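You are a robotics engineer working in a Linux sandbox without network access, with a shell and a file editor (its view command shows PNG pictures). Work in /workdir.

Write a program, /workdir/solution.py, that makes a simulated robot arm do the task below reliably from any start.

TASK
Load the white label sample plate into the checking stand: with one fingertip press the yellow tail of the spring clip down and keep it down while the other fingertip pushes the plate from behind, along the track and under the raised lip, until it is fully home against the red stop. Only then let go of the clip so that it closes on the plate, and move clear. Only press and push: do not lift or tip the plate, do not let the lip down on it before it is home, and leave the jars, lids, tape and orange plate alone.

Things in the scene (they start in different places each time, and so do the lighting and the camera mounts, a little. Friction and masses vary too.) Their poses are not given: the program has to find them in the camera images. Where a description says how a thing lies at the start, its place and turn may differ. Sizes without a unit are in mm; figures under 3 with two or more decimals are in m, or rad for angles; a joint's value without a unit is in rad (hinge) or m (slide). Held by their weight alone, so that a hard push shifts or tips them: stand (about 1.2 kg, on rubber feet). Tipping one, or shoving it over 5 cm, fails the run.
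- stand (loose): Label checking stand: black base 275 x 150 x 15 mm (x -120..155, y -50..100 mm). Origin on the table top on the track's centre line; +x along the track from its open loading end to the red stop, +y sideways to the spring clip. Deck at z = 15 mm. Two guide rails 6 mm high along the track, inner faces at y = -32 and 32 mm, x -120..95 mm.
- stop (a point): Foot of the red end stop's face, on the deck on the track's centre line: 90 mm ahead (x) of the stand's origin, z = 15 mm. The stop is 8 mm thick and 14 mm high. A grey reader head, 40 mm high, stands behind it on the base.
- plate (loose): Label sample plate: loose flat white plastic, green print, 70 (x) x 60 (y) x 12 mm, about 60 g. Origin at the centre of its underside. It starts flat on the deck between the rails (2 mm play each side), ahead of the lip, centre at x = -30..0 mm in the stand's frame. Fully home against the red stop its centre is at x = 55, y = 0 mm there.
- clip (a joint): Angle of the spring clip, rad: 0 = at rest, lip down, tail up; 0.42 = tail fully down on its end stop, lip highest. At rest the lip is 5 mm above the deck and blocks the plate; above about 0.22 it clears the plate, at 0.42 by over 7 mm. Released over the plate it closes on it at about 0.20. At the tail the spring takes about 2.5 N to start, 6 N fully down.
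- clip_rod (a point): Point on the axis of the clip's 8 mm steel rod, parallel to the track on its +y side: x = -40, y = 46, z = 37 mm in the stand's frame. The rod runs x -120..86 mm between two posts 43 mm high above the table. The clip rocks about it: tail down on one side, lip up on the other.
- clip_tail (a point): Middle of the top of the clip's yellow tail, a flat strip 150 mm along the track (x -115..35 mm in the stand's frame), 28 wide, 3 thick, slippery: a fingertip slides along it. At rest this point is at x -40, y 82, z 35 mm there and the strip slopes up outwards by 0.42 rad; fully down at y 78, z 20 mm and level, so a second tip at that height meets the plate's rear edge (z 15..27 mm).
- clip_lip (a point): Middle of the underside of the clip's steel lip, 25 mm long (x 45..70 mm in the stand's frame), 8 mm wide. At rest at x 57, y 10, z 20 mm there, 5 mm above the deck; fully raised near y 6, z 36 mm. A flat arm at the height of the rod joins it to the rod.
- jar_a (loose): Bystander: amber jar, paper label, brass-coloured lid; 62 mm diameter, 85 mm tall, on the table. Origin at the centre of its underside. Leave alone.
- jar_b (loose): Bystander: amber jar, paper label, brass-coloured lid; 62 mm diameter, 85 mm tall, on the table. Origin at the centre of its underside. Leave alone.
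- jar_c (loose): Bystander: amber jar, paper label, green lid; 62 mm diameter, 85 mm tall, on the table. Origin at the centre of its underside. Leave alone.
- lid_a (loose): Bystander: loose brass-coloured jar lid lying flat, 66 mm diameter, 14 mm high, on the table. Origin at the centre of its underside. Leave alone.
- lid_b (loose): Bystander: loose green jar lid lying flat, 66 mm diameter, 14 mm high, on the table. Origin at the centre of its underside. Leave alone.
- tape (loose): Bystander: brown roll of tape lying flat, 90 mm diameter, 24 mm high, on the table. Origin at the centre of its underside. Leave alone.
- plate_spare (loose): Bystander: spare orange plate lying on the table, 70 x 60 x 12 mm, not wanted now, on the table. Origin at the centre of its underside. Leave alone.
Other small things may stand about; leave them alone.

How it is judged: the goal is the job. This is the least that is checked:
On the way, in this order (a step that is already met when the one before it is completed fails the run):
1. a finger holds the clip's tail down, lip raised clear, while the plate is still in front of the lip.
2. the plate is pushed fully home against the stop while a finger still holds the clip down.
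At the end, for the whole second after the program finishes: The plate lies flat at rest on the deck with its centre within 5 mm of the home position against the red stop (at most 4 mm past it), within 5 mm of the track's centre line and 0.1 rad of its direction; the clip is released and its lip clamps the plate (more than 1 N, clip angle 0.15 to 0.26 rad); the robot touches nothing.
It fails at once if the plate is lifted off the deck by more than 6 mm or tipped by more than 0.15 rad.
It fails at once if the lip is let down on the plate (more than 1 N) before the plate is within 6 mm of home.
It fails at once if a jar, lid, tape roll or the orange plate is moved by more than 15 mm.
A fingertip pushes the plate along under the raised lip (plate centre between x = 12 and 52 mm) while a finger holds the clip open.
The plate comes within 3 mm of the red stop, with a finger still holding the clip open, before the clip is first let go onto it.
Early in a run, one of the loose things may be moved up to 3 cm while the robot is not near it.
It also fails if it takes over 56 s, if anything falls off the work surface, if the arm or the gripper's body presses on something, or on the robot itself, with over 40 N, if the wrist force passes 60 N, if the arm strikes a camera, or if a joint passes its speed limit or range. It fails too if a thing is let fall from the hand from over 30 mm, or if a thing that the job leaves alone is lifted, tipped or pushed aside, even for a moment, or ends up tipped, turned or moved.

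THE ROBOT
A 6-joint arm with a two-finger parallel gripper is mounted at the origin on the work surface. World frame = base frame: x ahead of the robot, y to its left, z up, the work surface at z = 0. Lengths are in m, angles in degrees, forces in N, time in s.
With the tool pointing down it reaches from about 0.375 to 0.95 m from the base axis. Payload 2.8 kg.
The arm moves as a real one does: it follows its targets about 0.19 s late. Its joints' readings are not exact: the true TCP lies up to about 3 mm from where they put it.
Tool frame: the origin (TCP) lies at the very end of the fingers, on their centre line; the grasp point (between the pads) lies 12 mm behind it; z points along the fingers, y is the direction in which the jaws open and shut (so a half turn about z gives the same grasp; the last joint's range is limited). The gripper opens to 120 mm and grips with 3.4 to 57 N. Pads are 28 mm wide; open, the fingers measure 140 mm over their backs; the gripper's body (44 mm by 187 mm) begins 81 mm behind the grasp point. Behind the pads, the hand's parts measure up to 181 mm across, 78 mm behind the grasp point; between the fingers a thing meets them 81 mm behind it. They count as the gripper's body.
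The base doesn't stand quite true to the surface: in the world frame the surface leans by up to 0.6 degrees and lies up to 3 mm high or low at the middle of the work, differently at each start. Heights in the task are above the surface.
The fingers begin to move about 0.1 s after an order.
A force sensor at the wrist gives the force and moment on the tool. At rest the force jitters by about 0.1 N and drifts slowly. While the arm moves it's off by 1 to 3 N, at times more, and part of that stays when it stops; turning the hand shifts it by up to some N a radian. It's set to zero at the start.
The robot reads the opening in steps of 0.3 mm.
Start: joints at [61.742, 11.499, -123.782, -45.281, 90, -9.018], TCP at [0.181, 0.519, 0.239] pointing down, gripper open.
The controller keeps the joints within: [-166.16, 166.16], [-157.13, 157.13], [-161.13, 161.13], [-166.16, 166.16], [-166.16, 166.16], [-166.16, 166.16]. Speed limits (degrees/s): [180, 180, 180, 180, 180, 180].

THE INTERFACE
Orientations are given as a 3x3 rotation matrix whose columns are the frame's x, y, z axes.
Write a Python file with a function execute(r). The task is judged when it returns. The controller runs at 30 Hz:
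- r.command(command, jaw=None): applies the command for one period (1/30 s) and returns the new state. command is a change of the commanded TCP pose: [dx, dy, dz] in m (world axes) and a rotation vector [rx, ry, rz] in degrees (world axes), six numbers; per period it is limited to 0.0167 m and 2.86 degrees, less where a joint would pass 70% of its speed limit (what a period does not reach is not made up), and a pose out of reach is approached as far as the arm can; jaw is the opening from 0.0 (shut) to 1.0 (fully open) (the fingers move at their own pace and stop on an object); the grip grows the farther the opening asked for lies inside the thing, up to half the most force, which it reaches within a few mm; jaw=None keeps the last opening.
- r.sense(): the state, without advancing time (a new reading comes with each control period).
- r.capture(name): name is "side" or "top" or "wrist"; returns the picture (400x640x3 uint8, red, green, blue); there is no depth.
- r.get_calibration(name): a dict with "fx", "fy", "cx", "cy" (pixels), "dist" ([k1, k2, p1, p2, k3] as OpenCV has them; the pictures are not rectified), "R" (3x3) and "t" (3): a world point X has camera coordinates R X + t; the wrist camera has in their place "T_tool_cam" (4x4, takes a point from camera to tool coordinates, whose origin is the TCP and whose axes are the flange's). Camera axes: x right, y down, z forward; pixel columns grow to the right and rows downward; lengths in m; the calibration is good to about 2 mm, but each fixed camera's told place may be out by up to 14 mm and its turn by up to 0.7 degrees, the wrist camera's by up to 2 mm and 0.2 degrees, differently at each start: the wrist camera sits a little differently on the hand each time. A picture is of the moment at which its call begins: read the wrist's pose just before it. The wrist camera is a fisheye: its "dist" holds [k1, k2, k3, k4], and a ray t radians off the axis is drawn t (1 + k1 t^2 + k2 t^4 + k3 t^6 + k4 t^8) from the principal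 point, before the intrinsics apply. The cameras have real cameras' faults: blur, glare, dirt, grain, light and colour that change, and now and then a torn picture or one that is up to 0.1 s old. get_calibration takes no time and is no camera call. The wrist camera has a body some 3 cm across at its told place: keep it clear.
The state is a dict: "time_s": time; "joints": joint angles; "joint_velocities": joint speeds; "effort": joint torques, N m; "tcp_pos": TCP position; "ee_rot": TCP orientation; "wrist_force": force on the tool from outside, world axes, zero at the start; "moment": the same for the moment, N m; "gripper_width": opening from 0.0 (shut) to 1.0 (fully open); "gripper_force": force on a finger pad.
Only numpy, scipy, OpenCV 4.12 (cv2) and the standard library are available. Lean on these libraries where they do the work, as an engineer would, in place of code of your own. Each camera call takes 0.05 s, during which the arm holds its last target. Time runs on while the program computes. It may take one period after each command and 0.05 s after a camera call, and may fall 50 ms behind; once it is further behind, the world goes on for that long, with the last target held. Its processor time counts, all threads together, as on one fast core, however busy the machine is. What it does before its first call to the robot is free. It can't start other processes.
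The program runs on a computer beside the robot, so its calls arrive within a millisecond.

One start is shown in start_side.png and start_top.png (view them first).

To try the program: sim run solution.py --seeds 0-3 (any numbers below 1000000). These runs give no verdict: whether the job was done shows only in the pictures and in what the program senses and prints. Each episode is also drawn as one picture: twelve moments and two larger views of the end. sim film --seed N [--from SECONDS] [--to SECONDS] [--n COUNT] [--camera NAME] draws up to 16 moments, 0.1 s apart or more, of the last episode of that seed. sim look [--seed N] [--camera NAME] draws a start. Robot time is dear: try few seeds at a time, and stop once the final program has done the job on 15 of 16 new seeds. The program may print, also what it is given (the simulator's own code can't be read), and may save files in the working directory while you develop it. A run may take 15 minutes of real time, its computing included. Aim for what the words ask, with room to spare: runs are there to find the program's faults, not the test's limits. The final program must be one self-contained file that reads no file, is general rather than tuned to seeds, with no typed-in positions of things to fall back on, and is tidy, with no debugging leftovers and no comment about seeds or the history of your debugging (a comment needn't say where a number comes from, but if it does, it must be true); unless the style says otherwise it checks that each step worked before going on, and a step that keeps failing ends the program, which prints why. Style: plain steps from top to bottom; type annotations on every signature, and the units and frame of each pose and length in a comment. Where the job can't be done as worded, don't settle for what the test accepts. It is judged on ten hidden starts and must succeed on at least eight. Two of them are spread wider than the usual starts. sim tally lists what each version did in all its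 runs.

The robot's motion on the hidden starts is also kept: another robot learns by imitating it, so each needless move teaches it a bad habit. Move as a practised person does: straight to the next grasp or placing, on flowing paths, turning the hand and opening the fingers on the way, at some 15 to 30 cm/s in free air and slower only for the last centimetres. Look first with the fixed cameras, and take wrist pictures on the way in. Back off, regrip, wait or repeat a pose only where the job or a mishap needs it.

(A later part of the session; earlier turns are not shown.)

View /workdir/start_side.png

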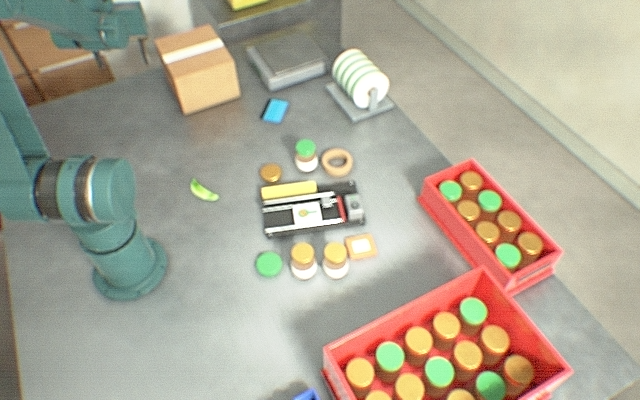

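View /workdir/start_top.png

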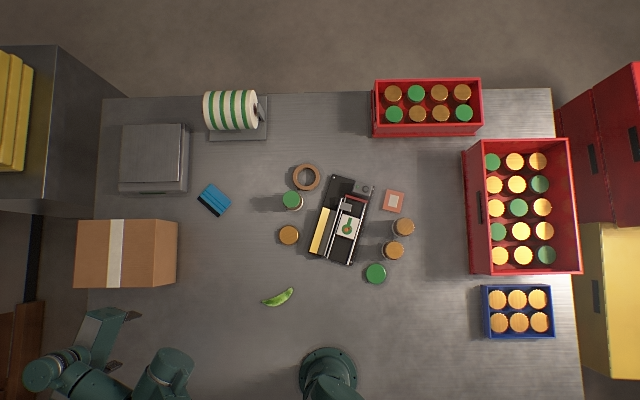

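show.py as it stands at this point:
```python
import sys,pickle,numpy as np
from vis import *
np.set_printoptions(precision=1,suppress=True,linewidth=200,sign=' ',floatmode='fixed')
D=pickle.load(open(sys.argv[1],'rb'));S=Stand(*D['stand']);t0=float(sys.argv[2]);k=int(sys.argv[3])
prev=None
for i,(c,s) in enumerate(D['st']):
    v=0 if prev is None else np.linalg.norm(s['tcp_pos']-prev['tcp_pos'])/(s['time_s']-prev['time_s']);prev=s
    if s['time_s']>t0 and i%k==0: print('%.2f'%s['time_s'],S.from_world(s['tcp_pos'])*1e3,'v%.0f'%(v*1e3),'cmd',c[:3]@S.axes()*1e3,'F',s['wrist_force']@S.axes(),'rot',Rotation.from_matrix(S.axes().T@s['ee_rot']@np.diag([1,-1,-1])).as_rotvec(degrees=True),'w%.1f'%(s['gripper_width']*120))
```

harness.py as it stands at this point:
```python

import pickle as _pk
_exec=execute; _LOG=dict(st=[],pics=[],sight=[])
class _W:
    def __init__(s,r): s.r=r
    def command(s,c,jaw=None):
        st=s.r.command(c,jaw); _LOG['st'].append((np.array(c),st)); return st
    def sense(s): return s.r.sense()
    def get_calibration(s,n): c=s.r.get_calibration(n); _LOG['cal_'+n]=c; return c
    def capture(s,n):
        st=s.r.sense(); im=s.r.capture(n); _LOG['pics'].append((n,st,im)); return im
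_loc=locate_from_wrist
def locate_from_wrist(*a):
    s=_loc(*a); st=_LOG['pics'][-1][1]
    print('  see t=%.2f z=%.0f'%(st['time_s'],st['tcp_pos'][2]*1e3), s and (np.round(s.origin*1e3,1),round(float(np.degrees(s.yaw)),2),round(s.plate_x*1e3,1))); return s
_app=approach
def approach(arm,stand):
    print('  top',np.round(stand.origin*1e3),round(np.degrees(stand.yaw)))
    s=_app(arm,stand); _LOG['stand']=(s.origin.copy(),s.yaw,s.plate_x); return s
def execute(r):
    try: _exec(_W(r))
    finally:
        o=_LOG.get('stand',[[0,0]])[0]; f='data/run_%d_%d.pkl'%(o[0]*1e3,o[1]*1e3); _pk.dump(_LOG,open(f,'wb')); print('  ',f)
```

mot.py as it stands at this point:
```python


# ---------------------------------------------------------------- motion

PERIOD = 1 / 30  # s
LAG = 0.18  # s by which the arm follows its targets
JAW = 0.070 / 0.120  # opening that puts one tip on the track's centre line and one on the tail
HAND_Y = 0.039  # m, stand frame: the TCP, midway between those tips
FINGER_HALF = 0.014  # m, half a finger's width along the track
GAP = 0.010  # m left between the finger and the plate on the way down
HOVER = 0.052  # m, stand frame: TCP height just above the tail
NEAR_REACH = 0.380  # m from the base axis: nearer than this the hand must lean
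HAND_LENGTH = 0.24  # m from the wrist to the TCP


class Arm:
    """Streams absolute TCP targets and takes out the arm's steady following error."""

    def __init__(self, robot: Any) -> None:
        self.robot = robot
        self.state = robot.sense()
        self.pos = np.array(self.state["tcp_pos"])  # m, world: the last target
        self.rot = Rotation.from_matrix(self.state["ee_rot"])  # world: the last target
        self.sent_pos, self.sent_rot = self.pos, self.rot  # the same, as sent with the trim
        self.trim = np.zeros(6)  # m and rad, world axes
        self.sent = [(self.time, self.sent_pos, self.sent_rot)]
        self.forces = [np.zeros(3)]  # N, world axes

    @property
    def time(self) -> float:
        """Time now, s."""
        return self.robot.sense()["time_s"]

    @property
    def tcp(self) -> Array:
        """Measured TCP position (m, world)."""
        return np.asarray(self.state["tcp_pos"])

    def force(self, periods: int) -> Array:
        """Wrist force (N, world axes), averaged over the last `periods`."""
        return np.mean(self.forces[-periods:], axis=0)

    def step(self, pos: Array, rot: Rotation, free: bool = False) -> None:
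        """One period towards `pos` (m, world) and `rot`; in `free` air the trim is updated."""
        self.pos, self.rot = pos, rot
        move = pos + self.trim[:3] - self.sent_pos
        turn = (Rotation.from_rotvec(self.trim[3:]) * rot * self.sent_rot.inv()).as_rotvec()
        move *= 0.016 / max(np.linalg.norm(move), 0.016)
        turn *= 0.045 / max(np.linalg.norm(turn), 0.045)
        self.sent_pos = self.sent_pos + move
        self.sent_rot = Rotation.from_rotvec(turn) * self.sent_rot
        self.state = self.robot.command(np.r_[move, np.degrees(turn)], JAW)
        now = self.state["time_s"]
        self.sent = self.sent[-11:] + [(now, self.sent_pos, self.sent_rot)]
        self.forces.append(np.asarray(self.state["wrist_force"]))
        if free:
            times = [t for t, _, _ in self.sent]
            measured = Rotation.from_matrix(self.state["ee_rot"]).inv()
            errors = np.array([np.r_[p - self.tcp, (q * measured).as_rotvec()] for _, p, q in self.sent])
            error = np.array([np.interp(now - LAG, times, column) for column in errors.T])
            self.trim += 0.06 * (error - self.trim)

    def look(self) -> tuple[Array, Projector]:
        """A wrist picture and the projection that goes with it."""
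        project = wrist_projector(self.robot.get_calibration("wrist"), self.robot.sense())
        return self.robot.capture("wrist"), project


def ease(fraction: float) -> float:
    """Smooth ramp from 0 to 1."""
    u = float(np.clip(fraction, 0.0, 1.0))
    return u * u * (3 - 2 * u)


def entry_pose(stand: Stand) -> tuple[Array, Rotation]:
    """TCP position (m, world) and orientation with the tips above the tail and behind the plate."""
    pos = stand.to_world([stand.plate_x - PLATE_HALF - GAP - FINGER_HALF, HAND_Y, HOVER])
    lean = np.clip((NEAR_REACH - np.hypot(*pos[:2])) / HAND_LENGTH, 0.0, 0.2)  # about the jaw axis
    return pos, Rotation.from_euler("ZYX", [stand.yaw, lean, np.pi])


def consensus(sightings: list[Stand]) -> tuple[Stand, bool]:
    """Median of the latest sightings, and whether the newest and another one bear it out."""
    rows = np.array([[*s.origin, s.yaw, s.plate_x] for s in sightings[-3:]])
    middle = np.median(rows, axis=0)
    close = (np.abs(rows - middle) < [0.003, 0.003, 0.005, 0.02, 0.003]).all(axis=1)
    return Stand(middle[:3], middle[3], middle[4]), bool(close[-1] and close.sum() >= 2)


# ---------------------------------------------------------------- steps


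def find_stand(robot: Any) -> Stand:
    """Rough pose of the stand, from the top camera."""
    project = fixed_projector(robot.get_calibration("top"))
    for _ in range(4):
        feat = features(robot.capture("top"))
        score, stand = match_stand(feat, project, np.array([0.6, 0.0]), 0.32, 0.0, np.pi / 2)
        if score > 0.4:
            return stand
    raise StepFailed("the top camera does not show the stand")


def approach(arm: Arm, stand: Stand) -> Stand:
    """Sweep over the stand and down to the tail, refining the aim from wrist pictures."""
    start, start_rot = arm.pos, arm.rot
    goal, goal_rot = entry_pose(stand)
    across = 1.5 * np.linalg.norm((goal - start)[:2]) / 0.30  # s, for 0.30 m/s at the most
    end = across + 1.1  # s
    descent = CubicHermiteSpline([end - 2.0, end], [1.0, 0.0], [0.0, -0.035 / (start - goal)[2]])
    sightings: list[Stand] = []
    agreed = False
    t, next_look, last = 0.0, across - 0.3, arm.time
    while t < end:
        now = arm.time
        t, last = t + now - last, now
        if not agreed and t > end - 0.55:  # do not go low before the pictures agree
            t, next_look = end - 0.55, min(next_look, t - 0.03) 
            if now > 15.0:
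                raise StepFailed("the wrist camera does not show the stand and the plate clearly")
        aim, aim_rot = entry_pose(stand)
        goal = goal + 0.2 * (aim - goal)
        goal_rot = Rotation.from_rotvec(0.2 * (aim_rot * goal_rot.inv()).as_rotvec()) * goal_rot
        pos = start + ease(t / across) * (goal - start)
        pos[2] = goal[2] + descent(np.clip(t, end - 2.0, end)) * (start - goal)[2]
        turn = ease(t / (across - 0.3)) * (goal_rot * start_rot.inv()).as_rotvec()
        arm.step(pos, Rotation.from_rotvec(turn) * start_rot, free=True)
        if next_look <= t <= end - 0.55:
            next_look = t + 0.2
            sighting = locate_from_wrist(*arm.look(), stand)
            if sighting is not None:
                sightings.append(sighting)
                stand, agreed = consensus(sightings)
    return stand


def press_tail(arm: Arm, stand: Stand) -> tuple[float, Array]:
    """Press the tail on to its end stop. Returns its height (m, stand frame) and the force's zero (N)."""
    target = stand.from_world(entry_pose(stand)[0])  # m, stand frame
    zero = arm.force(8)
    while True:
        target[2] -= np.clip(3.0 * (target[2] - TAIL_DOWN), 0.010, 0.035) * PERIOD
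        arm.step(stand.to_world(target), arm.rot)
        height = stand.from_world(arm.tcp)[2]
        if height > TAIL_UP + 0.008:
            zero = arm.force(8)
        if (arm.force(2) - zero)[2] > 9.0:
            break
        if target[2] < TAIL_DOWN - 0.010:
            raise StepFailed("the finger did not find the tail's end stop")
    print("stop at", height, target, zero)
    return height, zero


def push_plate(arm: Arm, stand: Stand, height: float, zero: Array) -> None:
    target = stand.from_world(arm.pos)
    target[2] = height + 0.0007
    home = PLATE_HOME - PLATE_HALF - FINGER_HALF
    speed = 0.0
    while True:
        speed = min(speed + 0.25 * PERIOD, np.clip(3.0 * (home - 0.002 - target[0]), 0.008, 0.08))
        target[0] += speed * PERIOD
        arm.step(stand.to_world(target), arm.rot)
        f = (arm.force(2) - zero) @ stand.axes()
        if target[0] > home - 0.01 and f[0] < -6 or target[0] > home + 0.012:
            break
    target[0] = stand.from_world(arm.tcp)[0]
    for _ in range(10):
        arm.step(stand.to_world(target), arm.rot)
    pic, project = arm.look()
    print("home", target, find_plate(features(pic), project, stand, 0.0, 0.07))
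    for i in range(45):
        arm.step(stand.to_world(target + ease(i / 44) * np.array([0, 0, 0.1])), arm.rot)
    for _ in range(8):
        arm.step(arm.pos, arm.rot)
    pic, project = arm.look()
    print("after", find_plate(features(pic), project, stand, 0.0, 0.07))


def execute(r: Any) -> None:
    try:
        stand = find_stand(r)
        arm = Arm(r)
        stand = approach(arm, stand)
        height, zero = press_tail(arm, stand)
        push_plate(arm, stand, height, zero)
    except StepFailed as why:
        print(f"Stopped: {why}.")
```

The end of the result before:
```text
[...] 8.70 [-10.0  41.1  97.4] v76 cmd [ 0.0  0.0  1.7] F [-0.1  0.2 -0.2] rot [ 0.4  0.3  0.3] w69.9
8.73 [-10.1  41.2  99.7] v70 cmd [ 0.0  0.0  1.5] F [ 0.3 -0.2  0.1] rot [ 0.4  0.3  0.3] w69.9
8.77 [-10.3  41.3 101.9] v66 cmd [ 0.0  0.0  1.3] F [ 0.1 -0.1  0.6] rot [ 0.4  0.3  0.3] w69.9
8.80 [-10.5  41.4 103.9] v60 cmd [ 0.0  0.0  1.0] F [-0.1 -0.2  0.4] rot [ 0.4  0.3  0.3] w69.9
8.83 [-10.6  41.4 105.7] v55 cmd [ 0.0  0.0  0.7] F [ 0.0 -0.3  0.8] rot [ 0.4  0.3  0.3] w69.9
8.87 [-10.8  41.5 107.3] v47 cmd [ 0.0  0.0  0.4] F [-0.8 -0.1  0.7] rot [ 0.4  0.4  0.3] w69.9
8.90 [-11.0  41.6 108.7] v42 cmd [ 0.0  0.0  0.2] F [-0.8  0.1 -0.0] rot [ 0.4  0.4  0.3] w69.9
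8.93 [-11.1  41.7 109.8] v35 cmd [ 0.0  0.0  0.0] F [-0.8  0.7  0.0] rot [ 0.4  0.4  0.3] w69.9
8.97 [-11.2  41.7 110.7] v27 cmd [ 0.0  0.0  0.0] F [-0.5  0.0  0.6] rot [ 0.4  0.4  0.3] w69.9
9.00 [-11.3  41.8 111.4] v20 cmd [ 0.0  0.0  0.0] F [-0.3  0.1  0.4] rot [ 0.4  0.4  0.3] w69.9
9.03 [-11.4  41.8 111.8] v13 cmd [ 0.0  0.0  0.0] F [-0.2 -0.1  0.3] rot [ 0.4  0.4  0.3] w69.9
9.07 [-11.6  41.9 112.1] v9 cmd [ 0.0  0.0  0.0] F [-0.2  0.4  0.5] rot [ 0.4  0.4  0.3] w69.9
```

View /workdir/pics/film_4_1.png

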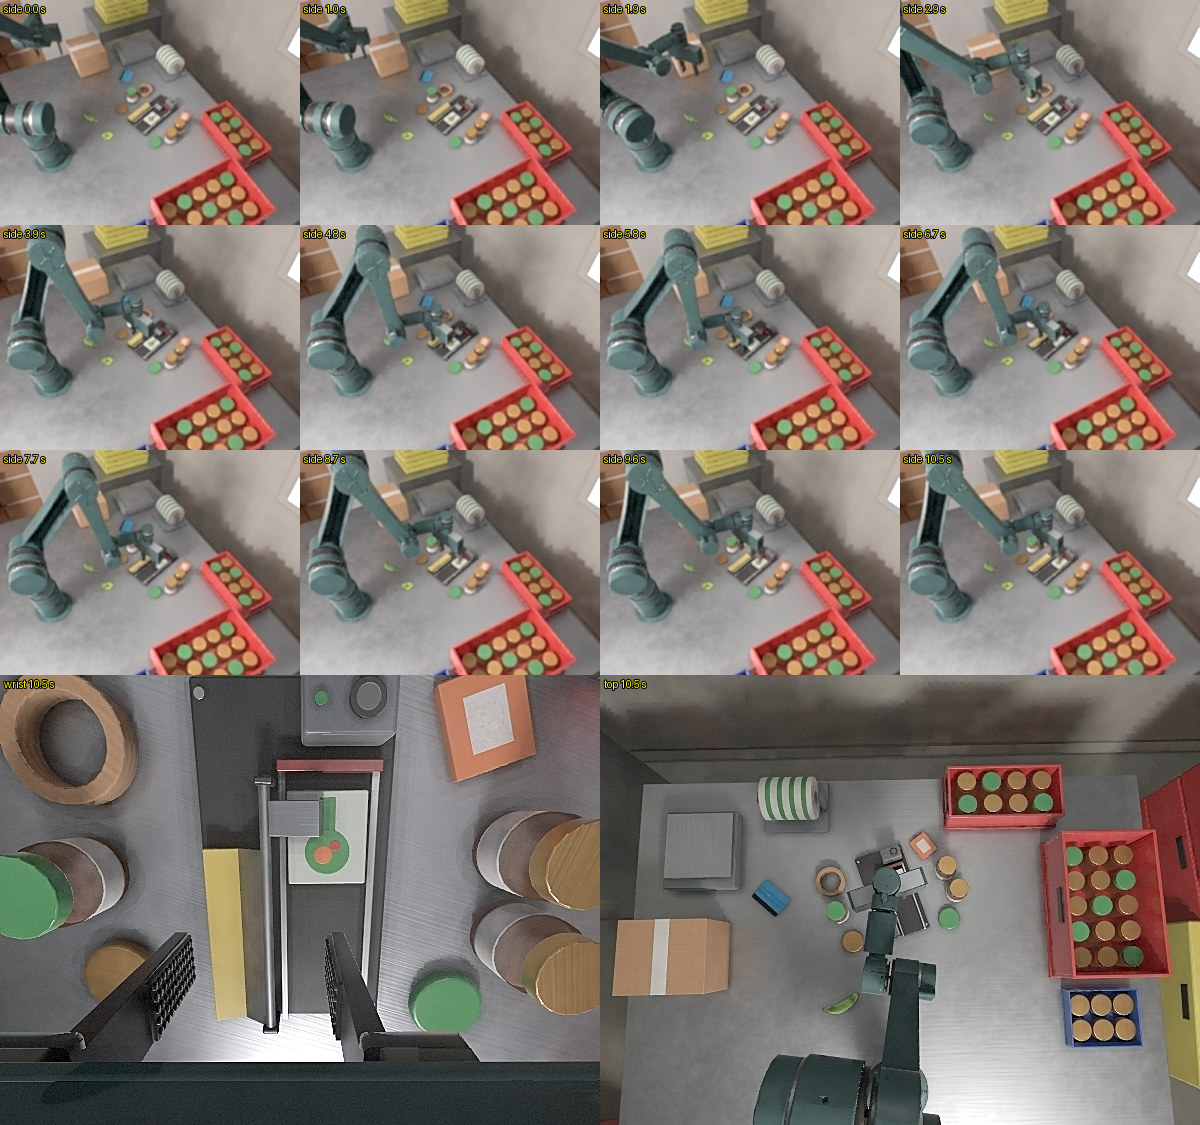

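```bash
cd /workdir; python3 - <<'E'
s=open('mot.py').read()
s=s[:s.index("def approach")]
s=s.replace("GAP = 0.010","GAP = 0.012")
s=s.replace("""NEAR_REACH""","""CREEP = 0.007  # m/s when feeling for a hard stop
NEAR_REACH""",1)
s=s.replace('''def step(self, pos: Array, rot: Rotation, free: bool = False) -> None:
        """One period towards `pos` (m, world) and `rot`; in `free` air the trim is updated."""''','''def step(self, pos: Array, rot: Rotation) -> None:
        """One control period towards `pos` (m, world) and `rot` (world)."""''')
a=s.index("        if free:");b=s.index("    def look")
s=s[:a]+'''        times = [t for t, _, _ in self.sent]
        undo = Rotation.from_matrix(self.state["ee_rot"]).inv()
        errors = np.array([np.r_[p - self.tcp, (q * undo).as_rotvec()] for _, p, q in self.sent])
        error = np.array([np.interp(now - LAG, times, column) for column in errors.T])
        self.trim += 0.08 * (error - self.trim)

'''+s[b:]
s+='''def approach(arm: Arm, stand: Stand) -> Stand:
    """Sweep over the stand and down to the tail, refining the aim from wrist pictures."""
    start, start_rot = arm.pos, arm.rot  # m, world
    goal, goal_rot = entry_pose(stand)
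    across = max(1.5 * np.linalg.norm((goal - start)[:2]) / 0.30, 1.0)  # s, at up to 0.30 m/s
    end = across + 1.15  # s
    descent = CubicHermiteSpline([end - 2.0, end], [1.0, 0.0], [0.0, -0.035 / (start - goal)[2]])
    sightings: list[Stand] = []
    agreed = False
    began = last = arm.time
    next_look = began + across - 0.45
    t, pace = 0.0, 1.0  # s along the path, and its rate
    while t < end:
        now = arm.time
        if now > began + end + 5.0:
            raise StepFailed("the wrist camera does not show the stand and the plate clearly")
        may_go_on = agreed or t < end - 0.75  # stay high until the pictures agree
        pace += 0.35 * (may_go_on - pace)
        t, last = t + pace * (now - last), now

        aim, aim_rot = entry_pose(stand)
        goal = goal + 0.2 * (aim - goal)
        goal_rot = Rotation.from_rotvec(0.2 * (aim_rot * goal_rot.inv()).as_rotvec()) * goal_rot
        pos = start + ease(t / across) * (goal - start)
        pos[2] = goal[2] + descent(max(t, end - 2.0)) * (start - goal)[2]
        turn = ease(t / (across - 0.3)) * (goal_rot * start_rot.inv()).as_rotvec()
        arm.step(pos, Rotation.from_rotvec(turn) * start_rot)

        if now >= next_look and (t < end - 0.85 or not agreed):
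            next_look = now + 0.17
            sighting = locate_from_wrist(*arm.look(), stand)
            if sighting is not None:
                sightings.append(sighting)
                middle, agreed = consensus(sightings)
                stand = middle if agreed else stand
    return stand


def press_tail(arm: Arm, stand: Stand) -> Optional[tuple[float, Array]]:
    """Press the tail down until its end stop is felt.

    Returns the TCP's height there (m, stand frame) and the unloaded wrist force
    (N, world axes), or None if what was felt was not the clip.
    """
    target = stand.from_world(arm.pos)  # m, stand frame
    zero = arm.force(8)
    felt = []  # TCP height (m, stand frame) and upward force (N)
    while target[2] > TAIL_DOWN - 0.010:
        target[2] -= np.clip(3.5 * (target[2] - TAIL_DOWN - 0.001), CREEP, 0.035) * PERIOD
        arm.step(stand.to_world(target), arm.rot)
        height = stand.from_world(arm.tcp)[2]
        if height > TAIL_UP + 0.007:
            zero = arm.force(8)
        load = (arm.force(1) - zero)[2]
        felt.append((height, load))
        near_stop = abs(height - TAIL_DOWN) < 0.0055
        if load > (9.5 if near_stop else 15.0):
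            spring = [f for z, f in felt if 0.001 < z - height < 0.006]
            return (height, zero) if near_stop and spring and np.median(spring) > 2.5 else None
    return None


def push_to_stop(arm: Arm, stand: Stand, hold: float, zero: Array) -> bool:
    """Slide along the tail at height `hold` (m, stand frame) until the plate meets something hard.

    `zero` is the unloaded wrist force (N, world axes). Returns whether anything was met.
    """
    target = stand.from_world(arm.pos)  # m, stand frame
    target[2] = hold
    home = PLATE_HOME - PLATE_HALF - FINGER_HALF  # m, stand frame: TCP x with the plate home
    drags = []  # N against the motion
    speed = 0.0  # m/s
    while target[0] < home + 0.008:
        speed = min(speed + 0.25 * PERIOD, np.clip(3.5 * (home - 0.002 - target[0]), CREEP, 0.08))
        target[0] += speed * PERIOD
        arm.step(stand.to_world(target), arm.rot)
        force = (arm.force(2) - zero) @ stand.axes()  # N, stand axes
        drags.append(-force[0])
        if len(drags) < 10:  # still coming off the tail's end stop
            continue
        if force[2] > 10.0:  # riding on the end stop: the stand slopes up
            target[2] = min(target[2] + 0.0001, hold + 0.002)
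        near_home = stand.from_world(arm.tcp)[0] > home - 0.005
        if drags[-1] - np.median(drags[-20:]) > (3.0 if near_home else 8.0):
            target[0] = stand.from_world(arm.tcp)[0] - 0.0015
            arm.step(stand.to_world(target), arm.rot)
            return True
    return False


def plate_is_home(arm: Arm, stand: Stand) -> bool:
    """Whether a wrist picture shows the plate against the stop."""
    for _ in range(2):
        picture, project = arm.look()
        plate_x = find_plate(features(picture), project, stand, -0.070, 0.065)  # m, stand frame
        if plate_x > PLATE_HOME - 0.003:
            return True
    return False


def rise(arm: Arm, stand: Stand, height: float) -> None:
    """Ease back off the plate, let the tail up gently and rise to `height` (m, stand frame)."""
    start = stand.from_world(arm.pos)  # m, stand frame
    climb = height - start[2]  # m
    end = 0.55 + 1.5 * climb / 0.18  # s
    lift = CubicHermiteSpline([0.0, 0.1, 0.55, end], [0.0, 0.0, 0.012, climb], [0.0, 0.0, 0.05, 0.0])
    for t in np.arange(PERIOD, end + LAG, PERIOD):
        arm.step(stand.to_world(start + [-0.003 * ease(t / 0.3), 0.0, lift(min(t, end))]), arm.rot)


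def load_plate(robot: Any) -> None:
    """The whole job, step by step."""
    # 1. Find the stand with the top camera.
    stand = find_stand(robot)
    arm = Arm(robot)

    # 2. Come down with one tip on the tail and one behind the plate, and open the clip.
    for _ in range(3):
        stand = approach(arm, stand)
        pressed = press_tail(arm, stand)
        if pressed is not None:
            break
        rise(arm, stand, 0.20)
    else:
        raise StepFailed("the finger did not feel the clip's spring and end stop")
    stop_height, zero = pressed

    # 3. Push the plate home, with the tail held just off its end stop so that the tip slides easily.
    for _ in range(3):
        if push_to_stop(arm, stand, stop_height + 0.0012, zero) and plate_is_home(arm, stand):
            break
    else:
        raise StepFailed("the plate does not go home, so the clip is left held open")

    # 4. Let the clip close on the plate and move clear.
    rise(arm, stand, 0.10)
    if not plate_is_home(arm, stand):
        raise StepFailed("the plate is not seen at the stop after the clip closed")


def execute(r: Any) -> None:
    """Entry point."""
    try:
        load_plate(r)
        print("The plate is home and the clip is closed on it.")
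    except StepFailed as why:
        print(f"Stopped: {why}.")
'''
open('mot.py','w').write(s)
h=open('harness.py').read()
h+='''
def _wrap(name):
    f=globals()[name]
    def g(arm,stand,*a):
        o=f(arm,stand,*a); print('  ',name,'t=%.2f'%arm.time,np.round(stand.from_world(arm.tcp)*1e3,1),o if name!='press_tail' else o and np.round(o[1],1)); return o
    globals()[name]=g
for _n in ('press_tail','push_to_stop'): _wrap(_n)
_fp=find_plate
def find_plate(*a):
    x=_fp(*a)
    if a[-1]>.05: print('   plate',round(x*1e3,1))
    return x
'''
open('harness.py','w').write(h)
E
cat vis.py mot.py harness.py > dev.py; sim run dev.py --seeds 1; python3 show.py $(ls -t data/run*|head -1) 3.6 2
```

```text
seed 1: ran (9.4 s, 0.13 s of it while the program computed)
  peaks (forces smoothed over 0.04 s; joint_speed as a share of its limit): {'wrist_N': 33.38, 'joint_speed': 0.23}
  printed:
      top [559.  -9.   0.] 16
      see t=2.72 z=225 (array([571.8, -26. ,   4.7]), 17.72, -20.0)
      see t=2.90 z=215 (array([571.9, -26.1,   4. ]), 17.89, -20.5)
      see t=3.08 z=199 (array([571.8, -26.6,   3.7]), 17.95, -20.5)
      see t=3.27 z=180 (array([571.6, -26.5,   2.6]), 18.09, -20.5)
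      see t=3.45 z=161 (array([571.6, -26.6,   3. ]), 18.13, -20.5)
       press_tail t=6.50 [-80.1  39.1  17. ] [0.2 0.2 0.8]
       push_to_stop t=6.87 [-77.6  39.1  16.3] True
       plate -20.5
       plate -20.5
       push_to_stop t=7.43 [-71.8  39.8  16.5] True
       plate -20.0
       plate -20.0
       push_to_stop t=8.00 [-67.2  40.3  16.7] True
       plate -18.5
       plate -15.5
    Stopped: the plate does not go home, so the clip is left held open.
       data/run_571_-26.pkl
seed 1 drawn, picture: /workdir/pics/film_5_1.png
1 run
3.67 [-76.4  36.9 130.3] v139 cmd [-0.3  0.0 -4.2] F [-0.7  0.4 -0.3] rot [-0.3 -0.4 -0.4] w69.9
3.73 [-77.3  36.9 120.5] v144 cmd [-0.2  0.1 -3.9] F [ 0.3  0.9 -0.2] rot [-0.3 -0.3 -0.3] w69.9
3.80 [-77.8  36.6 111.6] v132 cmd [-0.2  0.1 -3.7] F [ 0.8 -0.5  0.7] rot [-0.2 -0.2 -0.2] w69.9
3.87 [-78.1  36.7 103.3] v123 cmd [-0.2  0.1 -3.4] F [-0.7  0.5 -0.6] rot [-0.2 -0.2 -0.1] w69.9
3.93 [-78.5  36.8  95.4] v116 cmd [-0.2  0.1 -3.2] F [-1.9  0.9 -1.9] rot [-0.1 -0.2 -0.1] w69.9
4.00 [-78.9  37.0  88.1] v109 cmd [-0.1  0.1 -2.9] F [-0.6  0.7 -0.3] rot [-0.1 -0.1 -0.1] w69.9
4.07 [-79.2  37.1  81.2] v101 cmd [-0.1  0.1 -2.6] F [ 0.3  1.1  0.8] rot [-0.1 -0.1 -0.0] w69.9
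4.13 [-79.5  37.3  74.9] v94 cmd [-0.1  0.1 -2.3] F [ 0.2  0.7  0.7] rot [-0.1 -0.1 -0.0] w69.9
4.20 [-79.7  37.5  69.1] v86 cmd [-0.1  0.1 -1.9] F [-0.5 -0.1  0.6] rot [-0.1 -0.1 -0.0] w69.9
4.27 [-80.1  38.0  63.6] v83 cmd [-0.1  0.1 -1.5] F [ 0.8 -0.4  0.9] rot [ 0.0 -0.1  0.0] w69.9
4.33 [-80.9  38.6  58.3] v79 cmd [-0.0  0.0 -1.0] F [-0.6 -0.0  1.3] rot [ 0.1  0.0  0.1] w69.9
4.40 [-81.6  39.1  53.8] v64 cmd [ 0.0 -0.0 -1.1] F [-0.4  0.8  1.5] rot [ 0.2  0.1  0.1] w69.9
4.47 [-82.1  39.5  50.4] v49 cmd [ 0.0 -0.0 -1.0] F [ 0.0  0.4  0.3] rot [ 0.2  0.2  0.1] w69.9
4.53 [-82.5  39.8  47.5] v42 cmd [ 0.1 -0.0 -1.0] F [ 0.3  0.2  0.8] rot [ 0.3  0.2  0.1] w69.9
4.60 [-82.9  40.0  44.9] v39 cmd [ 0.1 -0.1 -1.0] F [ 0.4 -0.2  1.1] rot [ 0.3  0.2  0.1] w69.9
4.67 [-83.3  40.2  42.4] v37 cmd [ 0.1 -0.1 -1.0] F [-0.0 -0.4  0.2] rot [ 0.3  0.3  0.1] w69.9
4.73 [-83.8  40.5  40.1] v36 cmd [ 0.1 -0.1 -1.0] F [ 0.1  0.2  1.2] rot [ 0.3  0.3  0.1] w69.9
4.80 [-84.2  40.7  37.7] v35 cmd [ 0.1 -0.1 -1.0] F [-0.1  0.3  1.0] rot [ 0.3  0.3  0.1] w69.9
4.87 [-84.6  41.0  35.5] v35 cmd [ 0.2 -0.1 -1.0] F [ 0.2  0.3  0.6] rot [ 0.3  0.3  0.1] w69.9
4.93 [-85.0  41.3  33.2] v34 cmd [ 0.2 -0.1 -1.0] F [-0.7  0.1  2.1] rot [ 0.4  0.4  0.1] w69.9
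5.00 [-84.8  41.0  31.4] v29 cmd [ 0.2 -0.1 -0.8] F [-1.9 -0.1  3.9] rot [ 0.3  0.3  0.1] w69.9
5.07 [-83.9  40.4  29.6] v31 cmd [ 0.2 -0.1 -0.6] F [-2.0 -0.2  3.6] rot [ 0.2  0.2  0.1] w69.9
5.13 [-83.0  39.8  28.0] v28 cmd [ 0.1 -0.0 -0.5] F [-1.1 -0.2  4.0] rot [ 0.2  0.1  0.1] w69.9
5.20 [-82.3  39.5  26.7] v22 cmd [ 0.0 -0.0 -0.4] F [-2.2 -0.6  4.2] rot [ 0.1  0.1  0.1] w69.9
5.27 [-81.6  39.4  25.6] v18 cmd [-0.0 -0.0 -0.3] F [-1.9 -0.8  3.9] rot [ 0.1  0.0  0.1] w69.9
5.33 [-81.1  39.4  24.7] v14 cmd [-0.0 -0.0 -0.3] F [-2.5 -1.1  4.5] rot [ 0.0 -0.0  0.1] w69.9
5.40 [-80.8  39.3  24.0] v11 cmd [-0.0 -0.0 -0.2] F [-2.4 -1.6  4.6] rot [-0.0 -0.0  0.1] w69.9
5.47 [-80.7  39.3  23.4] v9 cmd [-0.0 -0.0 -0.2] F [-2.4 -1.6  5.1] rot [-0.0 -0.0  0.1] w69.9
5.53 [-80.6  39.1  22.9] v8 cmd [-0.1 -0.0 -0.2] F [-2.2 -2.0  5.6] rot [-0.1 -0.0  0.1] w69.9
5.60 [-80.6  39.1  22.5] v7 cmd [-0.1 -0.0 -0.2] F [-2.3 -2.1  5.2] rot [-0.1 -0.0  0.1] w69.9
5.67 [-80.5  39.1  22.1] v6 cmd [-0.1 -0.0 -0.2] F [-2.2 -2.3  5.5] rot [-0.1 -0.1  0.1] w69.9
5.73 [-80.5  39.0  21.7] v6 cmd [-0.1  0.0 -0.2] F [-2.1 -2.1  5.7] rot [-0.1 -0.1  0.1] w69.9
5.80 [-80.4  39.0  21.3] v6 cmd [-0.1  0.0 -0.2] F [-1.6 -2.4  5.7] rot [-0.1 -0.1  0.1] w69.9
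5.87 [-80.3  38.9  20.9] v6 cmd [-0.1  0.0 -0.3] F [-1.4 -2.7  6.1] rot [-0.1 -0.1  0.1] w69.9
5.93 [-80.3  39.0  20.5] v8 cmd [-0.1  0.0 -0.3] F [-1.2 -2.4  5.9] rot [-0.1 -0.1  0.0] w69.9
6.00 [-80.2  38.8  20.2] v7 cmd [-0.1  0.0 -0.3] F [-1.9 -3.0  6.5] rot [-0.1 -0.1  0.0] w69.9
6.07 [-80.1  39.0  19.7] v10 cmd [-0.1  0.0 -0.3] F [-0.6 -2.6  6.5] rot [-0.1 -0.2  0.0] w69.9
6.13 [-80.2  38.9  19.3] v7 cmd [-0.1  0.0 -0.3] F [-0.4 -2.7  6.5] rot [-0.1 -0.2  0.0] w69.9
6.20 [-80.1  39.0  18.9] v11 cmd [-0.1  0.0 -0.3] F [-0.3 -2.0  6.6] rot [-0.1 -0.2  0.0] w69.9
6.27 [-80.1  39.0  18.4] v7 cmd [-0.1 -0.0 -0.3] F [-0.3 -2.5  6.9] rot [-0.1 -0.2  0.0] w69.9
6.33 [-80.1  38.9  18.0] v7 cmd [-0.1  0.0 -0.3] F [-0.6 -2.7  6.8] rot [-0.1 -0.2  0.0] w69.9
6.40 [-80.1  39.2  17.5] v8 cmd [-0.1 -0.0 -0.3] F [ 0.2 -2.1  7.2] rot [-0.1 -0.2  0.0] w69.9
6.47 [-80.1  39.2  17.1] v5 cmd [-0.1 -0.0 -0.3] F [-0.9 -2.1  9.7] rot [-0.1 -0.2  0.1] w69.9
6.53 [-80.1  39.1  16.9] v3 cmd [ 0.2 -0.0  3.3] F [-2.6 -1.8 13.7] rot [-0.1 -0.2  0.1] w69.9
6.60 [-80.0  39.1  16.9] v2 cmd [ 0.7 -0.0 -0.1] F [-3.0 -1.5 14.7] rot [-0.1 -0.2  0.1] w69.9
6.67 [-80.0  39.1  16.9] v1 cmd [ 1.3 -0.0 -0.1] F [-3.3 -1.8 15.5] rot [-0.1 -0.2  0.1] w69.9
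6.73 [-80.0  39.1  16.7] v5 cmd [ 1.9 -0.0  0.0] F [-7.5 -0.8 19.5] rot [-0.1 -0.2  0.1] w69.9
6.80 [-79.8  39.0  16.3] v8 cmd [ 2.5 -0.0  0.2] F [-15.9   1.0  29.7] rot [-0.1  0.0  0.1] w69.9
6.87 [-77.6  39.1  16.3] v49 cmd [-14.2  -0.0   0.2] F [-13.9   0.7  29.2] rot [-0.0  0.1  0.1] w69.9
7.03 [-74.4  39.3  16.8] v6 cmd [ 1.1 -0.0  0.1] F [-1.0 -1.6 13.9] rot [ 0.0 -0.1  0.0] w69.9
7.10 [-74.5  39.4  17.0] v2 cmd [ 0.6 -0.0  0.1] F [ 2.4 -2.6  9.5] rot [ 0.0 -0.2 -0.1] w69.9
7.17 [-74.6  39.4  17.1] v1 cmd [ 1.2 -0.0  0.1] F [ 2.6 -2.5  7.8] rot [ 0.0 -0.2 -0.1] w69.9
7.23 [-74.7  39.6  17.1] v6 cmd [ 1.9 -0.0  0.1] F [ 1.6 -2.1  6.6] rot [ 0.0 -0.2 -0.0] w69.9
7.30 [-74.8  39.7  17.1] v2 cmd [ 2.5 -0.0  0.1] F [ 1.4 -1.9  6.6] rot [ 0.1 -0.2 -0.0] w69.9
7.37 [-74.6  39.6  16.6] v9 cmd [ 2.7 -0.0  0.1] F [-9.4  0.3 18.7] rot [ 0.1  0.1  0.0] w69.9
7.43 [-71.8  39.8  16.5] v60 cmd [-16.0  -0.0   0.2] F [-9.5  0.3 19.8] rot [ 0.1  0.2  0.0] w69.9
7.60 [-68.4  40.1  17.1] v15 cmd [ 1.3 -0.1  0.1] F [ 2.5 -0.9  5.9] rot [ 0.2 -0.0 -0.0] w69.9
7.67 [-70.1  40.7  17.1] v29 cmd [ 0.7 -0.1  0.1] F [ 1.4 -2.1  6.0] rot [ 0.2 -0.0 -0.0] w69.9
7.73 [-70.7  41.1  17.1] v3 cmd [ 1.4 -0.1  0.1] F [ 1.6 -0.7  6.5] rot [ 0.2  0.0  0.0] w69.9
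7.80 [-70.7  41.2  17.0] v2 cmd [ 2.0 -0.1  0.1] F [ 1.6 -0.8  6.4] rot [ 0.2  0.0  0.0] w69.9
7.87 [-70.7  41.2  17.0] v1 cmd [ 2.6 -0.1  0.1] F [ 1.0 -0.4  6.0] rot [ 0.2  0.0  0.0] w69.9
7.93 [-70.4  41.0  16.6] v13 cmd [ 2.8 -0.1  0.1] F [-7.2  1.9 13.7] rot [ 0.3  0.2  0.1] w69.9
8.00 [-67.2  40.3  16.7] v66 cmd [-16.0  -0.1   0.2] F [-6.6  2.1 13.0] rot [ 0.2  0.2  0.0] w69.9
```

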